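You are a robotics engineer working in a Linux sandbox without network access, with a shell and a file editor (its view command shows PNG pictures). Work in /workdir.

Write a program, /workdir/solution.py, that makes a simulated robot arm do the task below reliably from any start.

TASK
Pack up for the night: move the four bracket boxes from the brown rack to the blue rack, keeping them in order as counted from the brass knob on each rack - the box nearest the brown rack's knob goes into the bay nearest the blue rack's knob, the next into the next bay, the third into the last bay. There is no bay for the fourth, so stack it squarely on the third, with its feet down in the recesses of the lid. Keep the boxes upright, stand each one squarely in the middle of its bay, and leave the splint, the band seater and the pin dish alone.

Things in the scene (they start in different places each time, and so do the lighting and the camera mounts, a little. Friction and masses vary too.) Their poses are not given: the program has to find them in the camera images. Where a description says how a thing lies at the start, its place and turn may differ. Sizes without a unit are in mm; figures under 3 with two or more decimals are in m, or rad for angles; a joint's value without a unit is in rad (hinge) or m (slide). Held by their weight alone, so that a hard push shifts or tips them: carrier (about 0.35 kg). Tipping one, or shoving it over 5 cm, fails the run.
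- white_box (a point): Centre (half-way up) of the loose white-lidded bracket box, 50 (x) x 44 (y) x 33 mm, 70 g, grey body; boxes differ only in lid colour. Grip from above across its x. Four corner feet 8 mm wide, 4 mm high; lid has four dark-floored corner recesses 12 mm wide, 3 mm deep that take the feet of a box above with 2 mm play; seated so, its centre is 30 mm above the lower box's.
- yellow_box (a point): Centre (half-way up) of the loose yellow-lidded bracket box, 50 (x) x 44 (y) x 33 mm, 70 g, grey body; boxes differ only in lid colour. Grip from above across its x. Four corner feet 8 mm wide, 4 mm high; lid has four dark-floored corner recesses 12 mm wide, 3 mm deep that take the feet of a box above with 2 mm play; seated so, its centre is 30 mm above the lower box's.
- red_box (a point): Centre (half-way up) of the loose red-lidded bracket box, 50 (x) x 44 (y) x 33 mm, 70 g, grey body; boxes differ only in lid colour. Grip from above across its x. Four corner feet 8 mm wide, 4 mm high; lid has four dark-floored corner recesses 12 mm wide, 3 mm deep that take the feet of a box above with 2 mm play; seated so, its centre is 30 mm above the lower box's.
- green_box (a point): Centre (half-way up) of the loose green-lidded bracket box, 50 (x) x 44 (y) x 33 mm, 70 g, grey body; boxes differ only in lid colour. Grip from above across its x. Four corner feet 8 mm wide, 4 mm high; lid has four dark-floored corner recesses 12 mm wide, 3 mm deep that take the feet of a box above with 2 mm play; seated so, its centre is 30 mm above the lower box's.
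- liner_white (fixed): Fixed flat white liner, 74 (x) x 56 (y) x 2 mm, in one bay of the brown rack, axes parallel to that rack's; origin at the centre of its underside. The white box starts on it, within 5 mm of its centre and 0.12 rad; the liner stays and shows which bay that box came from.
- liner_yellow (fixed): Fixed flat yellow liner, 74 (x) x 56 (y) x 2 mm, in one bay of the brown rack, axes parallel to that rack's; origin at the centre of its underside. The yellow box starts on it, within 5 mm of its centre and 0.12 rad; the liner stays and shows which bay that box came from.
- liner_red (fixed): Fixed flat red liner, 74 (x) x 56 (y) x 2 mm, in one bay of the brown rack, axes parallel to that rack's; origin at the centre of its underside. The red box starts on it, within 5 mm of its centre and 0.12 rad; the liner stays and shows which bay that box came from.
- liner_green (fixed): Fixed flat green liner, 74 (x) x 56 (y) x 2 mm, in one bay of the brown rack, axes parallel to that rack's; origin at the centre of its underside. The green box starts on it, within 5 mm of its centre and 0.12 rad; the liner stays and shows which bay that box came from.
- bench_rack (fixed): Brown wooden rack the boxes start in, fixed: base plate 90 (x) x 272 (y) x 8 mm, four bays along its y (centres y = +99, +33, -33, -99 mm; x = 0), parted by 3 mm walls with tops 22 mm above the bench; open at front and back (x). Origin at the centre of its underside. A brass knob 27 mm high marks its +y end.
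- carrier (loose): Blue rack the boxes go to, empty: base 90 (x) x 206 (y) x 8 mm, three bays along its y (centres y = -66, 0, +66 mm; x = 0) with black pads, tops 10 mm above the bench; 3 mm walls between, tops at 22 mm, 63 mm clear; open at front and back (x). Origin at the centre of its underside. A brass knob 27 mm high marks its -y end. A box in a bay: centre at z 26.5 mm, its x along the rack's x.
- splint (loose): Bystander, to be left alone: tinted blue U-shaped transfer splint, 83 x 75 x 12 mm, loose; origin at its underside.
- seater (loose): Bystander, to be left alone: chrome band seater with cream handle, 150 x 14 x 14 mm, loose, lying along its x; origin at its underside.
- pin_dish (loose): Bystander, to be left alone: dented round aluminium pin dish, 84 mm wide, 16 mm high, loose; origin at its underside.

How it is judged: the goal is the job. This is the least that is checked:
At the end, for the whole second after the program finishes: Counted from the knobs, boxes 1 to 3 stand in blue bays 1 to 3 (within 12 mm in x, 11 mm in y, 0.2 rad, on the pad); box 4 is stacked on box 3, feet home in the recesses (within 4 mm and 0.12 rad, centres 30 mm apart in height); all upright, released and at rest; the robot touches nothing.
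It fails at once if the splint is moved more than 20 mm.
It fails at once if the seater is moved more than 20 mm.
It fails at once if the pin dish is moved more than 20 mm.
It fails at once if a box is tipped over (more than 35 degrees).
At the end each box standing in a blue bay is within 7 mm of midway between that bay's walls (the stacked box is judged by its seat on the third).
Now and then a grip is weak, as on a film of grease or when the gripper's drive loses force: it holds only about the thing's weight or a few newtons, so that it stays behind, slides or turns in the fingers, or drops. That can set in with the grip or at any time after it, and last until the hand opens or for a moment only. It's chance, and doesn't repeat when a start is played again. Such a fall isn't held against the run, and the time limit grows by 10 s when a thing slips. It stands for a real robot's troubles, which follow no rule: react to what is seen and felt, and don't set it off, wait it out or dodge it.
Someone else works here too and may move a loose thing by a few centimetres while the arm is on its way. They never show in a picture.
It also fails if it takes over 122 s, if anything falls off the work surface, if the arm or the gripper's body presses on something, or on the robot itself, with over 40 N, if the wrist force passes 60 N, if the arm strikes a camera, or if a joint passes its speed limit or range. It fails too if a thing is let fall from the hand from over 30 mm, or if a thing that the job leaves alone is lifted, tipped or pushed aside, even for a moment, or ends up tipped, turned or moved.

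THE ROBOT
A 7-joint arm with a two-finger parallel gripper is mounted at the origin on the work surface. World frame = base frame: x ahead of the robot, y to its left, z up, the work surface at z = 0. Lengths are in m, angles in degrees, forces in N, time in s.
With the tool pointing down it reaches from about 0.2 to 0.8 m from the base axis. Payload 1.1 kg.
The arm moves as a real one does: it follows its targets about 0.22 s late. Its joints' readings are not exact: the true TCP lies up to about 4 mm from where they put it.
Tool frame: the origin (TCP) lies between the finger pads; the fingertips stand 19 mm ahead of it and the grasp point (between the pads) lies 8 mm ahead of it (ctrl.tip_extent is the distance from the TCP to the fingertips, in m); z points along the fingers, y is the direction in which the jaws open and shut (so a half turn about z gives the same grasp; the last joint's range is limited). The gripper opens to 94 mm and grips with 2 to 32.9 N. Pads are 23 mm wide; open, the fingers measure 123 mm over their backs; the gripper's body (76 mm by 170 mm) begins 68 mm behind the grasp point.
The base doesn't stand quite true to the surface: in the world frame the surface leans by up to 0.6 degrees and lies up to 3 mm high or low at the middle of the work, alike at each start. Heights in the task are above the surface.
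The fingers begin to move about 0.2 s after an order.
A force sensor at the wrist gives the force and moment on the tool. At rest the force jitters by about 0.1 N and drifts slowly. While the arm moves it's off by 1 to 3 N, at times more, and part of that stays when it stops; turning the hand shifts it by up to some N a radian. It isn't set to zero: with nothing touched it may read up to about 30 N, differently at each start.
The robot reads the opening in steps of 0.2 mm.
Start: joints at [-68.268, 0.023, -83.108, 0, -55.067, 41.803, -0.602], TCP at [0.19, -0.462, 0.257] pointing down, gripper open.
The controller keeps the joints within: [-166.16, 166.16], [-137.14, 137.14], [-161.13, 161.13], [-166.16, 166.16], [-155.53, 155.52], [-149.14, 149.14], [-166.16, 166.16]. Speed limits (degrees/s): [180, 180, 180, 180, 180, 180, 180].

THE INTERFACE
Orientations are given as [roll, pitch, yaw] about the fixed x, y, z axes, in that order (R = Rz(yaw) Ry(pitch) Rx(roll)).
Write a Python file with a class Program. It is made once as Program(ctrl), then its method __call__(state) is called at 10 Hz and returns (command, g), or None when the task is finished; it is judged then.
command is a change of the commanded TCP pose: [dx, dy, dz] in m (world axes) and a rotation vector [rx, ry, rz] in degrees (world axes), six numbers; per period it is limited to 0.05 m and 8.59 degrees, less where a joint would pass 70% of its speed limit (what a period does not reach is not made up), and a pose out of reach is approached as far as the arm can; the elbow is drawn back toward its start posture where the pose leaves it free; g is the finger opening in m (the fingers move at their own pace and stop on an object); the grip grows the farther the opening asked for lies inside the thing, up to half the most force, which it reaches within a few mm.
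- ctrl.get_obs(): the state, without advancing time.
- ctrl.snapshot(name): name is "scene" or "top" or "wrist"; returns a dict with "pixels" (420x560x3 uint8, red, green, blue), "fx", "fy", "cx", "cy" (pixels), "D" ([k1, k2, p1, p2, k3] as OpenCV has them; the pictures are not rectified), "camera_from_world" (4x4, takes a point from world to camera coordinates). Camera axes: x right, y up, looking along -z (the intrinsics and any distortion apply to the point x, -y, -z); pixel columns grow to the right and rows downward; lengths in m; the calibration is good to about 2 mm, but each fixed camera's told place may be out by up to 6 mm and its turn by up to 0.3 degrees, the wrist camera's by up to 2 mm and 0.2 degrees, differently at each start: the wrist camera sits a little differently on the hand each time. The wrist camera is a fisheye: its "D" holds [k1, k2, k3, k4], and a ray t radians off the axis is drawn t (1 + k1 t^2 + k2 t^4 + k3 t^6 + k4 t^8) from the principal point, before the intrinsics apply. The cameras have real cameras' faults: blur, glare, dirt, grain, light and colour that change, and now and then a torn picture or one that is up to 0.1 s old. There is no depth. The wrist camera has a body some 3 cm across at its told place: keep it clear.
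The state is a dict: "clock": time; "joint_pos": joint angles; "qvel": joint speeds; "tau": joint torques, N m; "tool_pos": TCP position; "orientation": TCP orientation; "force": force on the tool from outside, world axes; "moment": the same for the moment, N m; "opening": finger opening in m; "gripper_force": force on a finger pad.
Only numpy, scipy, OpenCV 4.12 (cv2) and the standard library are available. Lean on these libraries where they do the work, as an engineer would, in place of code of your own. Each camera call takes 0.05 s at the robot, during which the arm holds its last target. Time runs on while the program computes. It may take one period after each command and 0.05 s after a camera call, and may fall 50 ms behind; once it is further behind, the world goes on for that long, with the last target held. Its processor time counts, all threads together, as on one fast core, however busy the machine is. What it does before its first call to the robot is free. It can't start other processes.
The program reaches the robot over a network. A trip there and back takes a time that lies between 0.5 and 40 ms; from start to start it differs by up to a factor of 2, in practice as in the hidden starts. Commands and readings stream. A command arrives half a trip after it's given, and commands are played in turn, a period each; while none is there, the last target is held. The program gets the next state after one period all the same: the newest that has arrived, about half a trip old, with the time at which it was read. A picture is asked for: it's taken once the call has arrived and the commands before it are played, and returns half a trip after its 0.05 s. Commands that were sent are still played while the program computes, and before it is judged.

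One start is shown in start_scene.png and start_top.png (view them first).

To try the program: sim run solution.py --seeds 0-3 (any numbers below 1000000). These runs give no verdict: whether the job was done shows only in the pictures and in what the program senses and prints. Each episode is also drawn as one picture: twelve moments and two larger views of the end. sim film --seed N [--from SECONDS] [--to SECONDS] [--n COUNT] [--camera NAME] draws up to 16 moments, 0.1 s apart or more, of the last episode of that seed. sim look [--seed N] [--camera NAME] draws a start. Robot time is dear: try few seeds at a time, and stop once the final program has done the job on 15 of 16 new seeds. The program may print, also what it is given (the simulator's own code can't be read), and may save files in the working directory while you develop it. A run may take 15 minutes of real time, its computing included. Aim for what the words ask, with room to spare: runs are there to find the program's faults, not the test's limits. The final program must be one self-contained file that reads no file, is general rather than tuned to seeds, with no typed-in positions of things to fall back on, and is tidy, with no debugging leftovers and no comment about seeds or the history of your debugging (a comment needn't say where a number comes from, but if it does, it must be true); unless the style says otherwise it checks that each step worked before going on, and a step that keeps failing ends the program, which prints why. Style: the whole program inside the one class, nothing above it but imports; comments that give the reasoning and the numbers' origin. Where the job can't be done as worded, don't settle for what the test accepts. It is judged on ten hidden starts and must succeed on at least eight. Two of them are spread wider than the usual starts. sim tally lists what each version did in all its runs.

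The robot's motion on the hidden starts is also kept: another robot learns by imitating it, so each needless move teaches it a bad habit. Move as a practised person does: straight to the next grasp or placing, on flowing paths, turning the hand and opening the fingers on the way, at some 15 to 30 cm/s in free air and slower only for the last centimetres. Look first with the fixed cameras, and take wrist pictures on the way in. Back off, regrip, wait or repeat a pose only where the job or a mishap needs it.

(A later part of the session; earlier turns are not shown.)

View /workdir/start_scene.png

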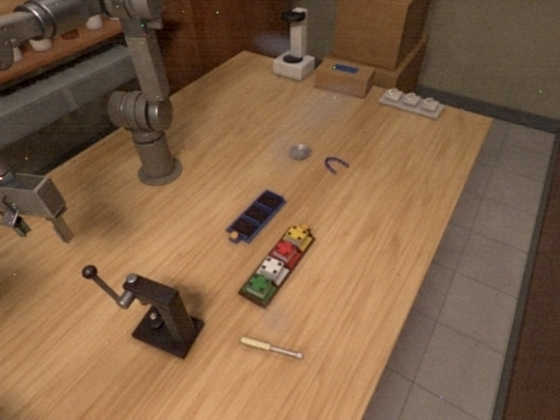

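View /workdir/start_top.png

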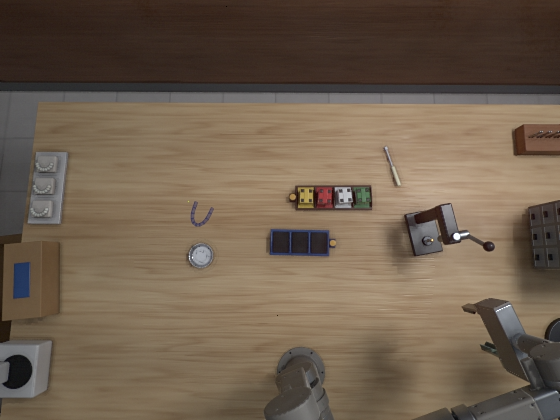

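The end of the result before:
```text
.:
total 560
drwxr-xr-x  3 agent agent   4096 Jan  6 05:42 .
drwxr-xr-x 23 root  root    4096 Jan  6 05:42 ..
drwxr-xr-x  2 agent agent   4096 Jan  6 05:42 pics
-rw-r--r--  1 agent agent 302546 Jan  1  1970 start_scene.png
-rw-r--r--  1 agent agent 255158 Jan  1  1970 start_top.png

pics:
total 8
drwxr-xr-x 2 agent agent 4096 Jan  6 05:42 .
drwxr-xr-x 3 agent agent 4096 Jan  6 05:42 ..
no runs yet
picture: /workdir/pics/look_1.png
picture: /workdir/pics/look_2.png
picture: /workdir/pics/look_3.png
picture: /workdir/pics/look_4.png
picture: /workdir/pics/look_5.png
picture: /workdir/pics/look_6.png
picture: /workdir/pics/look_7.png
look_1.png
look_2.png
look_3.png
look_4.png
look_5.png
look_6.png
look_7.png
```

```bash
cd /workdir; python3 -c "
import cv2,numpy as np
im=[cv2.imread(f'pics/look_{i}.png') for i in range(1,8)]
print([i.shape for i in im])
cv2.imwrite('m.png',np.vstack([np.hstack(im[0:3]),np.hstack(im[3:6])]))"
```

View /workdir/m.png

View /workdir/pics/look_7.png

```text
[(420, 560, 3), (420, 560, 3), (420, 560, 3), (420, 560, 3), (420, 560, 3), (420, 560, 3), (420, 560, 3)]
```

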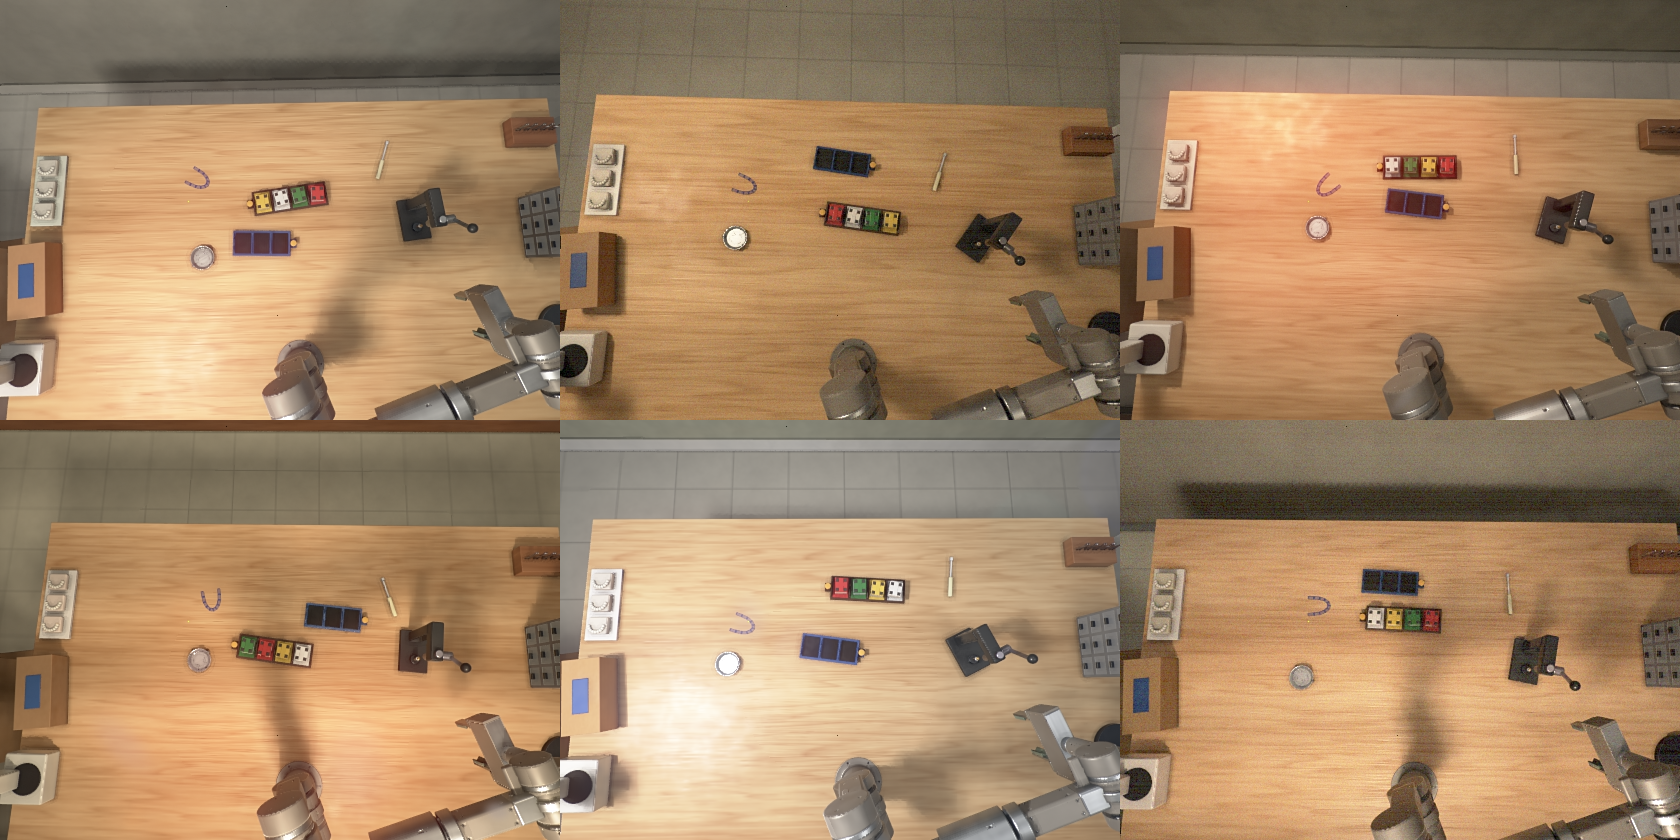

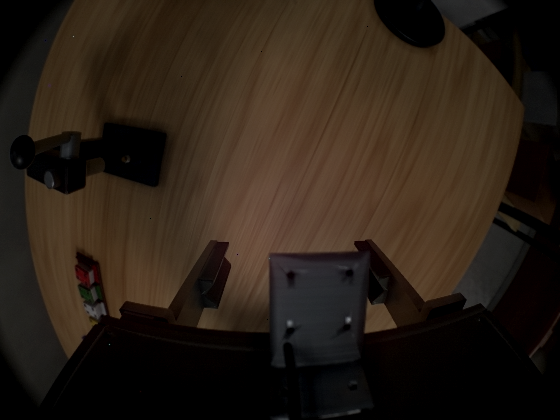

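```bash
cd /workdir; mkdir -p d; cat > probe0.py <<'E'
import numpy as np, pickle, os, time
class Program:
    def __init__(s,ctrl):
        s.c=ctrl
    def __call__(s,st):
        d={n:s.c.snapshot(n) for n in('top','scene','wrist')}
        d['top2']=s.c.snapshot('top')
        d['st']=st
        n=len([f for f in os.listdir('/workdir/d') if f.startswith('start')])
        pickle.dump(d,open(f'/workdir/d/start{n}.pkl','wb'))
        if n==0:
            np.set_printoptions(precision=4,suppress=True)
            print(st,s.c.tip_extent,[a for a in dir(s.c) if a[0]!='_'])
            for k in('top','scene','wrist'):
                print(k,{a:b for a,b in d[k].items() if a!='pixels'}); print(np.linalg.inv(d[k]['camera_from_world']))
        return None
E
time sim run probe0.py --seeds 0-1; ls d
```

```text
seed 0: ran (1.62 s)
  peaks (forces smoothed over 0.04 s; joint_speed as a share of its limit): {'wrist_N': 0.02, 'joint_speed': 0.0}
seed 1: ran (1.62 s)
  peaks (forces smoothed over 0.04 s; joint_speed as a share of its limit): {'wrist_N': 0.02, 'joint_speed': 0.0}
  printed:
    {'clock': 0.0, 'joint_pos': array([-68.2683,   0.0564, -83.1667,   0.0048, -55.0797,  41.8033,
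            -0.6017]), 'qvel': array([-0.1179, -0.0054,  0.1769,  0.1215,  0.0084,  0.0343,  0.0465]), 'tau': array([  0.1255, -20.4718,  15.8259,  -0.3845,   1.3779,   0.0061,
             0.0225]), 'tool_pos': array([ 0.1899, -0.4621,  0.2567]), 'orientation': array([179.9942,  -0.106 , 112.334 ]), 'force': array([ 0.696 , -4.4324, -2.0111]), 'moment': array([-0.0536, -0.0122, -0.0022]), 'gripper_force': 0.0, 'opening': 0.094068} 0.019 ['PlanningError', 'get_obs', 'snapshot', 'tip_extent']
    top {'fx': 334.16249999999997, 'fy': 334.16249999999997, 'cx': 284.925, 'cy': 211.51250000000002, 'D': array([0., 0., 0., 0., 0.]), 'camera_from_world': array([[-0.0203, -0.9998, -0.0009,  0.0588],
           [ 0.9889, -0.0202,  0.1473, -0.5111],
           [-0.1473,  0.0021,  0.9891, -1.1402],
           [ 0.    ,  0.    ,  0.    ,  1.    ]])}
    [[-0.0203  0.9889 -0.1473  0.3386]
     [-0.9998 -0.0202  0.0021  0.0508]
     [-0.0009  0.1473  0.9891  1.2031]
     [ 0.      0.      0.      1.    ]]
    scene {'fx': 370.055, 'fy': 370.055, 'cx': 279.5, 'cy': 209.5, 'D': array([-0.05,  0.06,  0.  ,  0.  ,  0.  ]), 'camera_from_world': array([[ 0.857 ,  0.5153, -0.0035, -0.4598],
           [-0.3648,  0.6115,  0.7021,  0.1202],
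           [ 0.3639, -0.6004,  0.7121, -1.2978],
           [ 0.    ,  0.    ,  0.    ,  1.    ]])}
    [[ 0.857  -0.3648  0.3639  0.9102]
     [ 0.5153  0.6115 -0.6004 -0.6158]
     [-0.0035  0.7021  0.7121  0.8382]
     [ 0.      0.      0.      1.    ]]
    wrist {'fx': 232.00187499999998, 'fy': 232.29062500000003, 'cx': 276.4025, 'cy': 208.84375, 'D': array([-0.0184, -0.0012, -0.0013,  0.    ]), 'camera_from_world': array([[-0.9249, -0.3801,  0.    ,  0.0117],
           [ 0.3621, -0.8811, -0.3041, -0.4363],
           [ 0.1156, -0.2813,  0.9526, -0.5491],
           [ 0.    ,  0.    ,  0.    ,  1.    ]])}
    [[-0.9249  0.3621  0.1156  0.2323]
     [-0.3801 -0.8811 -0.2813 -0.5344]
     [ 0.     -0.3041  0.9526  0.3904]
     [ 0.      0.      0.      1.    ]]
2 run
start0.pkl
start1.pkl

real	0m7.358s
user	0m0.030s
sys	0m0.000s
```

```bash
cd /workdir; cat > a.py <<'E'
import pickle,numpy as np,cv2
from scipy.spatial.transform import Rotation as R
np.set_printoptions(precision=4,suppress=True)
ims=[]
for n in (0,1):
    d=pickle.load(open(f'd/start{n}.pkl','rb'))
    st=d['st'];T=np.eye(4);T[:3,:3]=R.from_euler('xyz',st['orientation'],degrees=True).as_matrix();T[:3,3]=st['tool_pos']
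    print(np.linalg.inv(T)@np.linalg.inv(d['wrist']['camera_from_world']))
    ims.append(np.hstack([d[k]['pixels'][...,::-1] for k in('top','scene','wrist')]))
cv2.imwrite('m.png',np.vstack(ims))
E
python3 a.py; ls pics
```

View /workdir/m.png

```text
[[-0.0001 -0.9532 -0.3024 -0.0828]
 [-1.      0.0001  0.0001  0.0117]
 [-0.0001  0.3024 -0.9532 -0.1339]
 [ 0.      0.      0.      1.    ]]
[[-0.0001 -0.9532 -0.3024 -0.0828]
 [-1.      0.0001  0.0002  0.0117]
 [-0.0001  0.3024 -0.9532 -0.1339]
 [ 0.      0.      0.      1.    ]]
look_1.png
look_2.png
look_3.png
look_4.png
look_5.png
look_6.png
look_7.png
```

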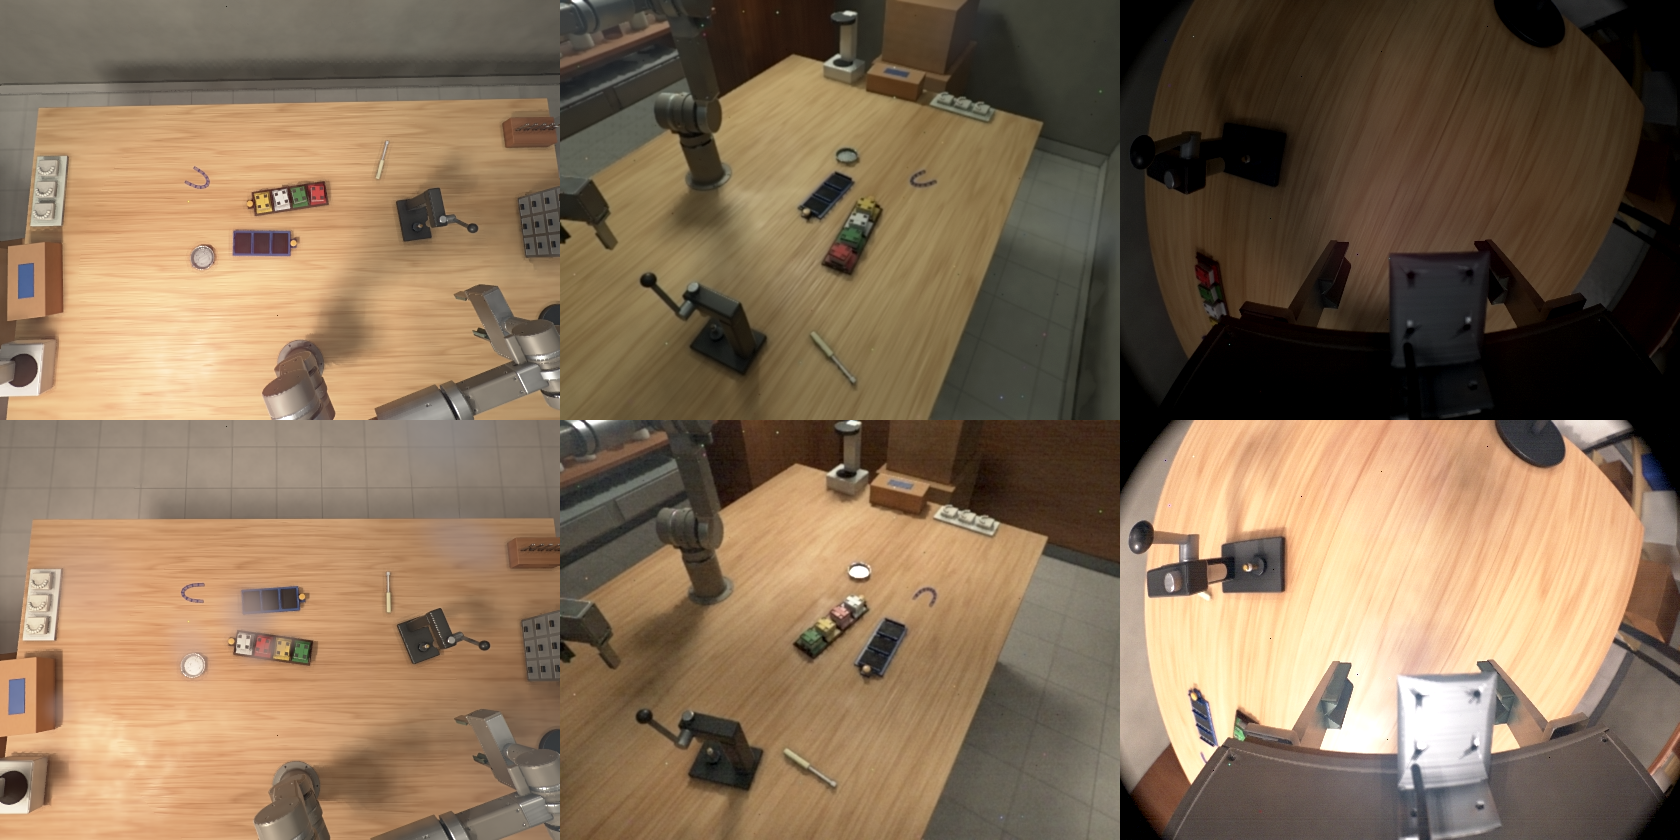

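```bash
cd /workdir; sed -i "s#n=len.*#n=int(abs(d['top']['camera_from_world'][0,3])*1e7)+2#" probe0.py; sim run probe0.py --seeds 2-13 | tail -1; ls d; cat > lib.py <<'E'
import pickle,numpy as np,cv2,glob
from scipy.spatial.transform import Rotation as R
np.set_printoptions(precision=4,suppress=True,linewidth=160)
def proj(s,P):
    T=s['camera_from_world'];q=(P@T[:3,:3].T+T[:3,3])*[1,-1,-1];D=s['D']
    if len(D)==4:
        r=np.hypot(q[...,0],q[...,1])+1e-12;t=np.arctan2(r,q[...,2]);t2=t*t
        k=t*(1+t2*(D[0]+t2*(D[1]+t2*(D[2]+t2*D[3]))))/r
    else:
        r2=(q[...,0]**2+q[...,1]**2)/q[...,2]**2;k=(1+r2*(D[0]+r2*(D[1]+r2*D[4])))/q[...,2]
    return np.stack([s['fx']*k*q[...,0]+s['cx'],s['fy']*k*q[...,1]+s['cy']],-1)
def ortho(s,z,x0,x1,y0,y1,res):
    X,Y=np.meshgrid(np.arange(x1,x0,-res),np.arange(y1,y0,-res),indexing='ij')
    uv=proj(s,np.stack([X,Y,X*0+z],-1)).astype('f4')
    return cv2.remap(s['pixels'],uv,None,cv2.INTER_CUBIC)[...,::-1]
E
cat > a.py <<'E'
from lib import *
from scipy.optimize import least_squares
fs=sorted(glob.glob('d/start*'))
ims=[]
for f in fs:
    d=pickle.load(open(f,'rb'))
    ims.append(np.hstack([ortho(d[k],.03,.25,.72,-.25,.3,.0015) for k in('top','scene')]))
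    print(f,np.linalg.inv(d['top']['camera_from_world'])[:3,3],np.linalg.inv(d['scene']['camera_from_world'])[:3,3])
ims.append(ims[0]*0)
cv2.imwrite('m.png',np.vstack([np.hstack(ims[i:i+3]) for i in range(0,15,3)]))
d=pickle.load(open('d/start0.pkl','rb'))
for a,b in[((472,228),(87,279)),((441,219),(133,288))]:
  r=least_squares(lambda p:np.r_[proj(d['top'],p)-a,proj(d['scene'],p)-b],[.4,-.4,.2]);print(r.x,r.fun)
E
python3 a.py
```

View /workdir/m.png

```text
12 run
start0.pkl
start1.pkl
start130077.pkl
start212014.pkl
start282220.pkl
start290991.pkl
start372437.pkl
start456567.pkl
start457387.pkl
start499639.pkl
start515239.pkl
start561967.pkl
start566806.pkl
start607056.pkl
d/start0.pkl [0.3386 0.0508 1.2031] [ 0.9102 -0.6158  0.8382]
d/start1.pkl [0.3568 0.0405 1.1812] [ 0.9073 -0.5921  0.875 ]
d/start130077.pkl [0.3699 0.0593 1.1992] [ 0.939  -0.5937  0.8359]
d/start212014.pkl [0.3765 0.0433 1.2113] [ 0.9107 -0.5872  0.8592]
d/start282220.pkl [0.35   0.0673 1.2099] [ 0.9259 -0.5846  0.8596]
d/start290991.pkl [0.3772 0.0361 1.1949] [ 0.9092 -0.5997  0.868 ]
d/start372437.pkl [0.3579 0.0596 1.1946] [ 0.9132 -0.5865  0.8712]
d/start456567.pkl [0.3503 0.062  1.1927] [ 0.9137 -0.6051  0.8623]
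d/start457387.pkl [0.3376 0.0419 1.1859] [ 0.8993 -0.6076  0.8372]
d/start499639.pkl [0.364  0.0513 1.2084] [ 0.9257 -0.6014  0.8619]
d/start515239.pkl [0.3412 0.0385 1.2042] [ 0.9224 -0.5764  0.8619]
d/start561967.pkl [0.3746 0.0479 1.2084] [ 0.9323 -0.5926  0.8632]
d/start566806.pkl [0.3499 0.0504 1.2071] [ 0.9146 -0.5851  0.8476]
d/start607056.pkl [0.3466 0.043  1.213 ] [ 0.9019 -0.5757  0.86  ]
[ 0.4169 -0.4729  0.2778] [1.2483 0.9191 1.0063 0.0341]
[ 0.452  -0.4216  0.208 ] [ 0.9878  0.8208  0.8548 -0.0122]
```

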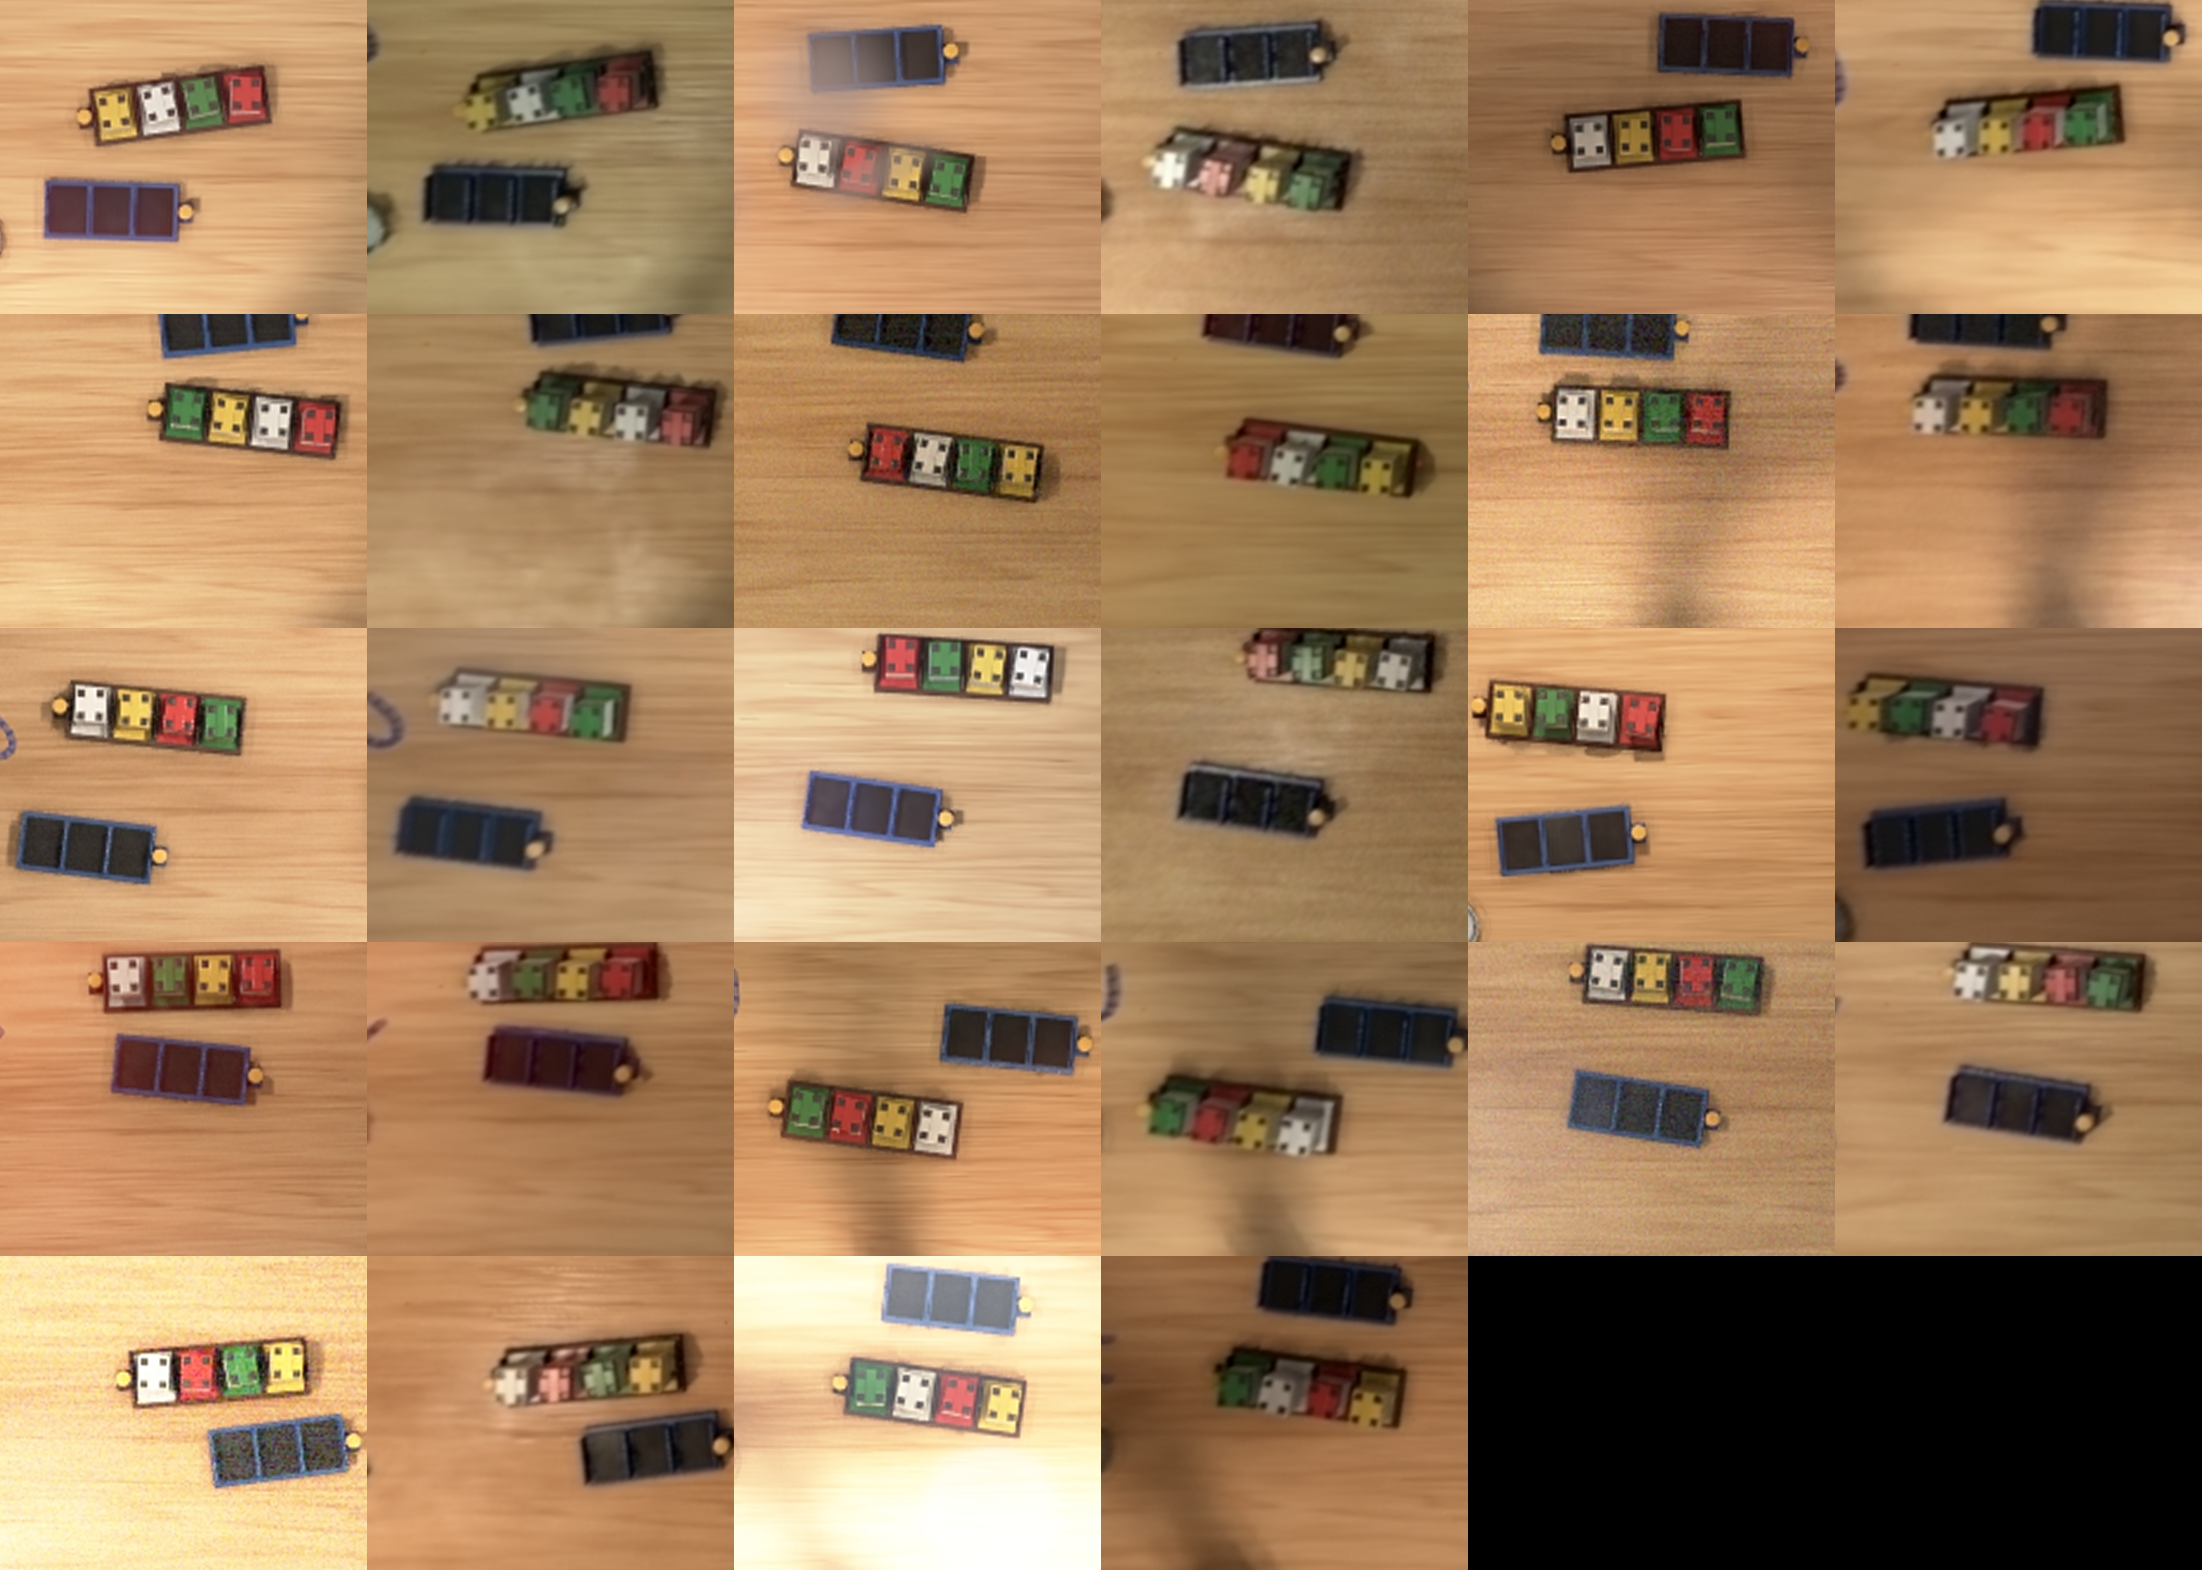

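```bash
cd /workdir; cat > a.py <<'E'
from lib import *
from scipy.optimize import least_squares
d=pickle.load(open('d/start0.pkl','rb'))
cv2.imwrite('m.png',np.hstack([ortho(d['top'],z,.3,.7,-.2,.3,.0005) for z in(.043,.01)]))
E
python3 a.py
```

View /workdir/m.png

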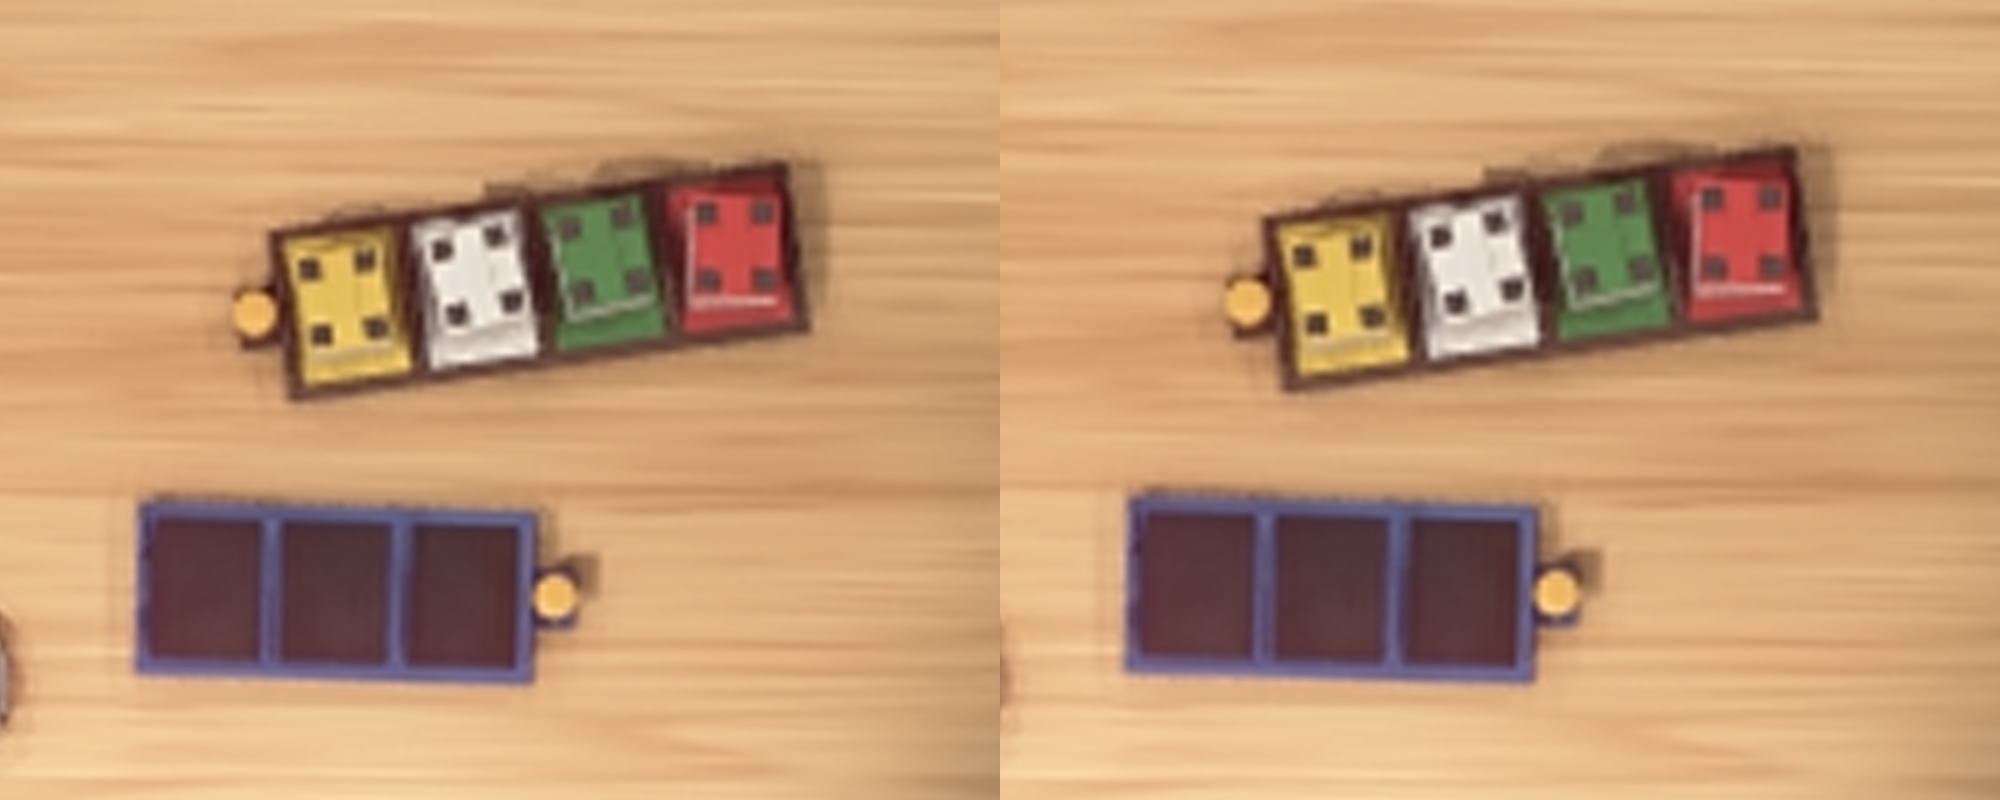

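```bash
cd /workdir; cat > probe1.py <<'E'
import numpy as np, pickle
from scipy.spatial.transform import Rotation as R
class Program:
    def __init__(s,ctrl):
        s.c=ctrl; s.gen=s.run(); s.log=[]; s.pics=[]; s.g=.094
    def __call__(s,st):
        s.st=st
        r=next(s.gen,None)
        s.log.append((st,s.p.copy(),s.g))
        if r is None: pickle.dump((s.log,s.pics),open('/workdir/d/p1.pkl','wb'))
        return r
    def snap(s,tag,n='wrist'):
        p=s.c.snapshot(n); s.pics.append((tag,p,s.st,s.c.get_obs()))
    def step(s,q):
        d=q-s.p; s.p=q.copy()
        return np.r_[d[:3],0,0,d[3]],s.g
    def go(s,q,T,wait=0,tag=None):
        a=s.p.copy(); q=np.array(q,float); n=int(T*10)
        for i in range(1,n+1):
            u=i/n; yield s.step(a+(q-a)*u*u*(3-2*u))
            if tag and i%2==0: s.snap(tag)
        for i in range(wait): yield s.step(s.p)
    def down(s,zmin):
        f=s.st['force'][2]
        while s.p[2]>zmin and s.st['force'][2]-f<3: yield s.step(s.p-[0,0,.0012,0])
        print('contact',s.st['tool_pos'],s.p)
        yield from s.go(s.p,.5)
    def run(s):
        s.p=np.r_[s.st['tool_pos'],s.st['orientation'][2]]
        yield from s.go([.3,-.2,.25,105],1.5)
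        for x,y,a,dz in((.551,.1285,98.5,0),(.5625,.0615,103,.03)):
            s.g=.08
            yield from s.go([x,y,.16,a],2,5); s.snap('h160')
            yield from s.go([x,y,.11,a],.6,5,'mv'); s.snap('h110')
            yield from s.go([x,y,.075,a],.6,5); s.snap('h75')
            yield from s.go([x,y,.04,a],.8,5); s.snap('h40')
            s.g=.035
            yield from s.go(s.p,1.2); s.snap('closed')
            yield from s.go([x,y,.13,a],.8,5); s.snap('lift')
            yield from s.go([.4072,.2,.13,88.5],1.3,5,'mv'); s.snap('over130'); s.snap('top','top'); s.snap('scene','scene')
            yield from s.go([.4072,.2,.075+dz,88.5],.6,5); s.snap('over75')
            yield from s.go([.4072,.2,.055+dz,88.5],.5,5); s.snap('over55')
            yield from s.down(.03+dz); s.snap('down')
            s.g=.075
            yield from s.go(s.p,1); s.snap('open')
            yield from s.go([.4072,.2,.1+dz,88.5],.6,5); s.snap('after')
E
sim run probe1.py --seeds 1; cat > a.py <<'E'
from lib import *
log,pics=pickle.load(open('d/p1.pkl','rb'))
ims=[]
for i,(t,p,a,b) in enumerate(pics):
    if t=='mv': continue
    im=p['pixels'][...,::-1].copy()
    if len(p['D'])==4: im=(255*(im/255.)**.6).astype('u1')
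    cv2.putText(im,f'{i} {t}',(5,20),0,.7,(255,255,255),2); ims.append(im)
print(len(ims))
cv2.imwrite('m.png',np.vstack([np.hstack(ims[i:i+4]) for i in range(0,16,4)]))
cv2.imwrite('m2.png',np.vstack([np.hstack(ims[i:i+4]) for i in range(16,28,4)]))
E
python3 a.py
```

View /workdir/m.png

View /workdir/m2.png

```text
seed 1: ran (39.63 s, 0.07 s of it while the program computed)
  peaks (forces smoothed over 0.04 s; joint_speed as a share of its limit): {'wrist_N': 22.08, 'joint_speed': 0.24}
  printed:
    contact [0.40736665 0.1997028  0.04154369] [4.072e-01 2.000e-01 3.700e-02 8.850e+01]
    contact [0.40734008 0.19989929 0.07148519] [4.072e-01 2.000e-01 6.700e-02 8.850e+01]
seed 1 drawn, picture: /workdir/pics/film_15_1.png
1 run
28
```

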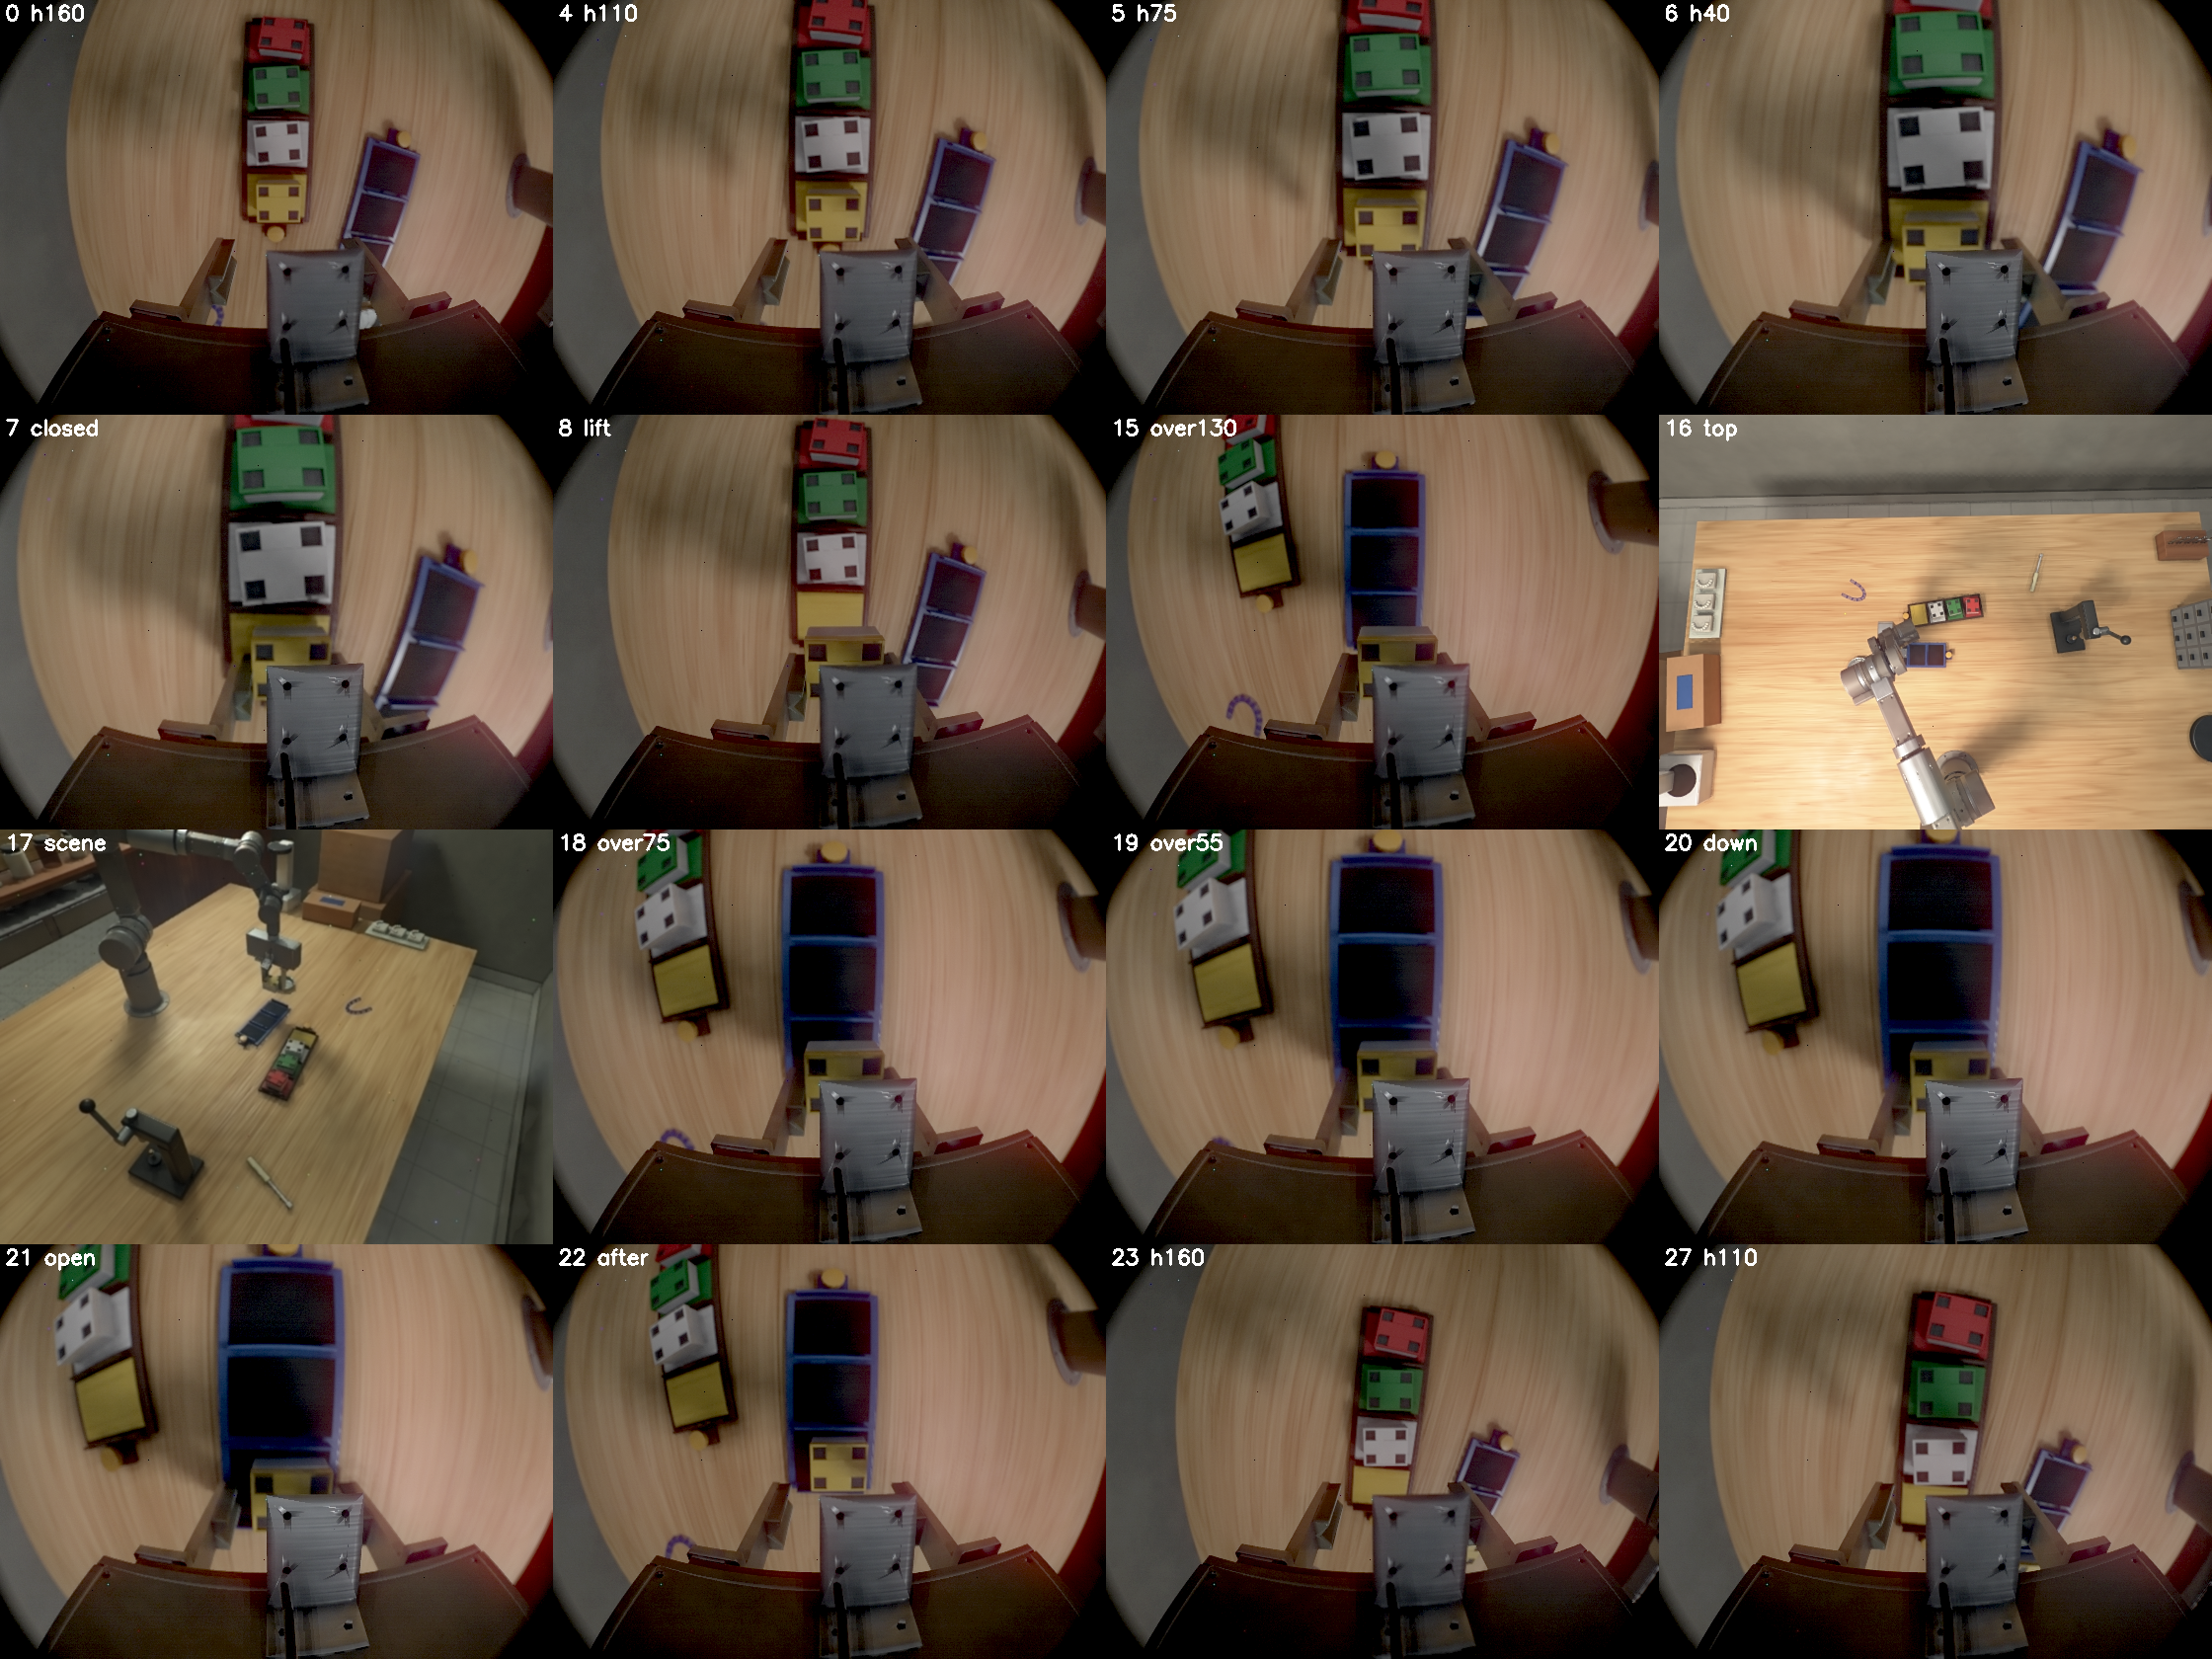

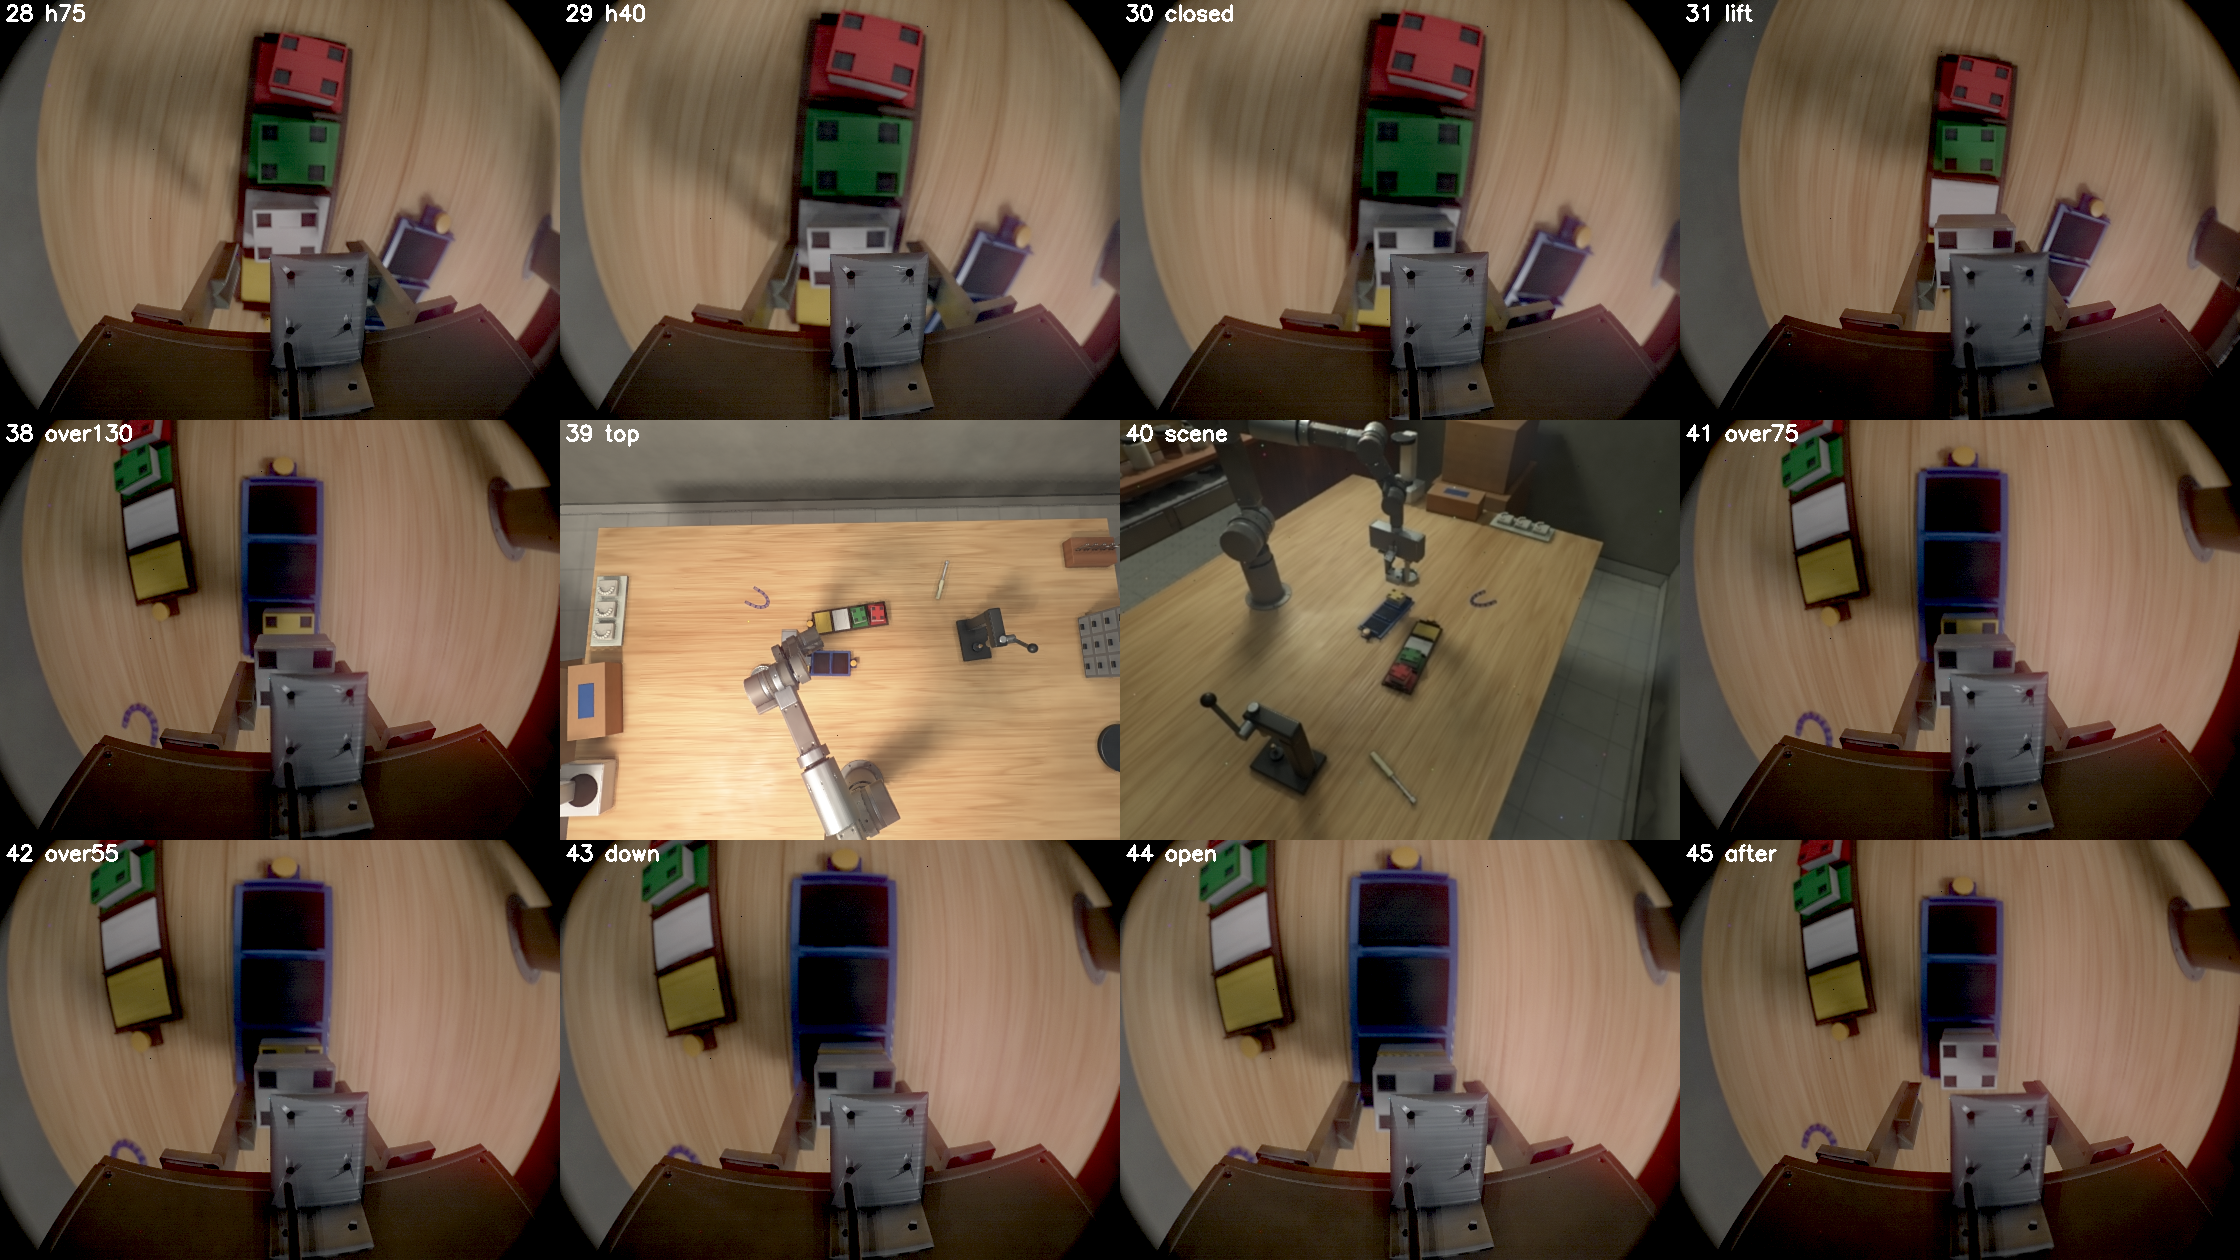

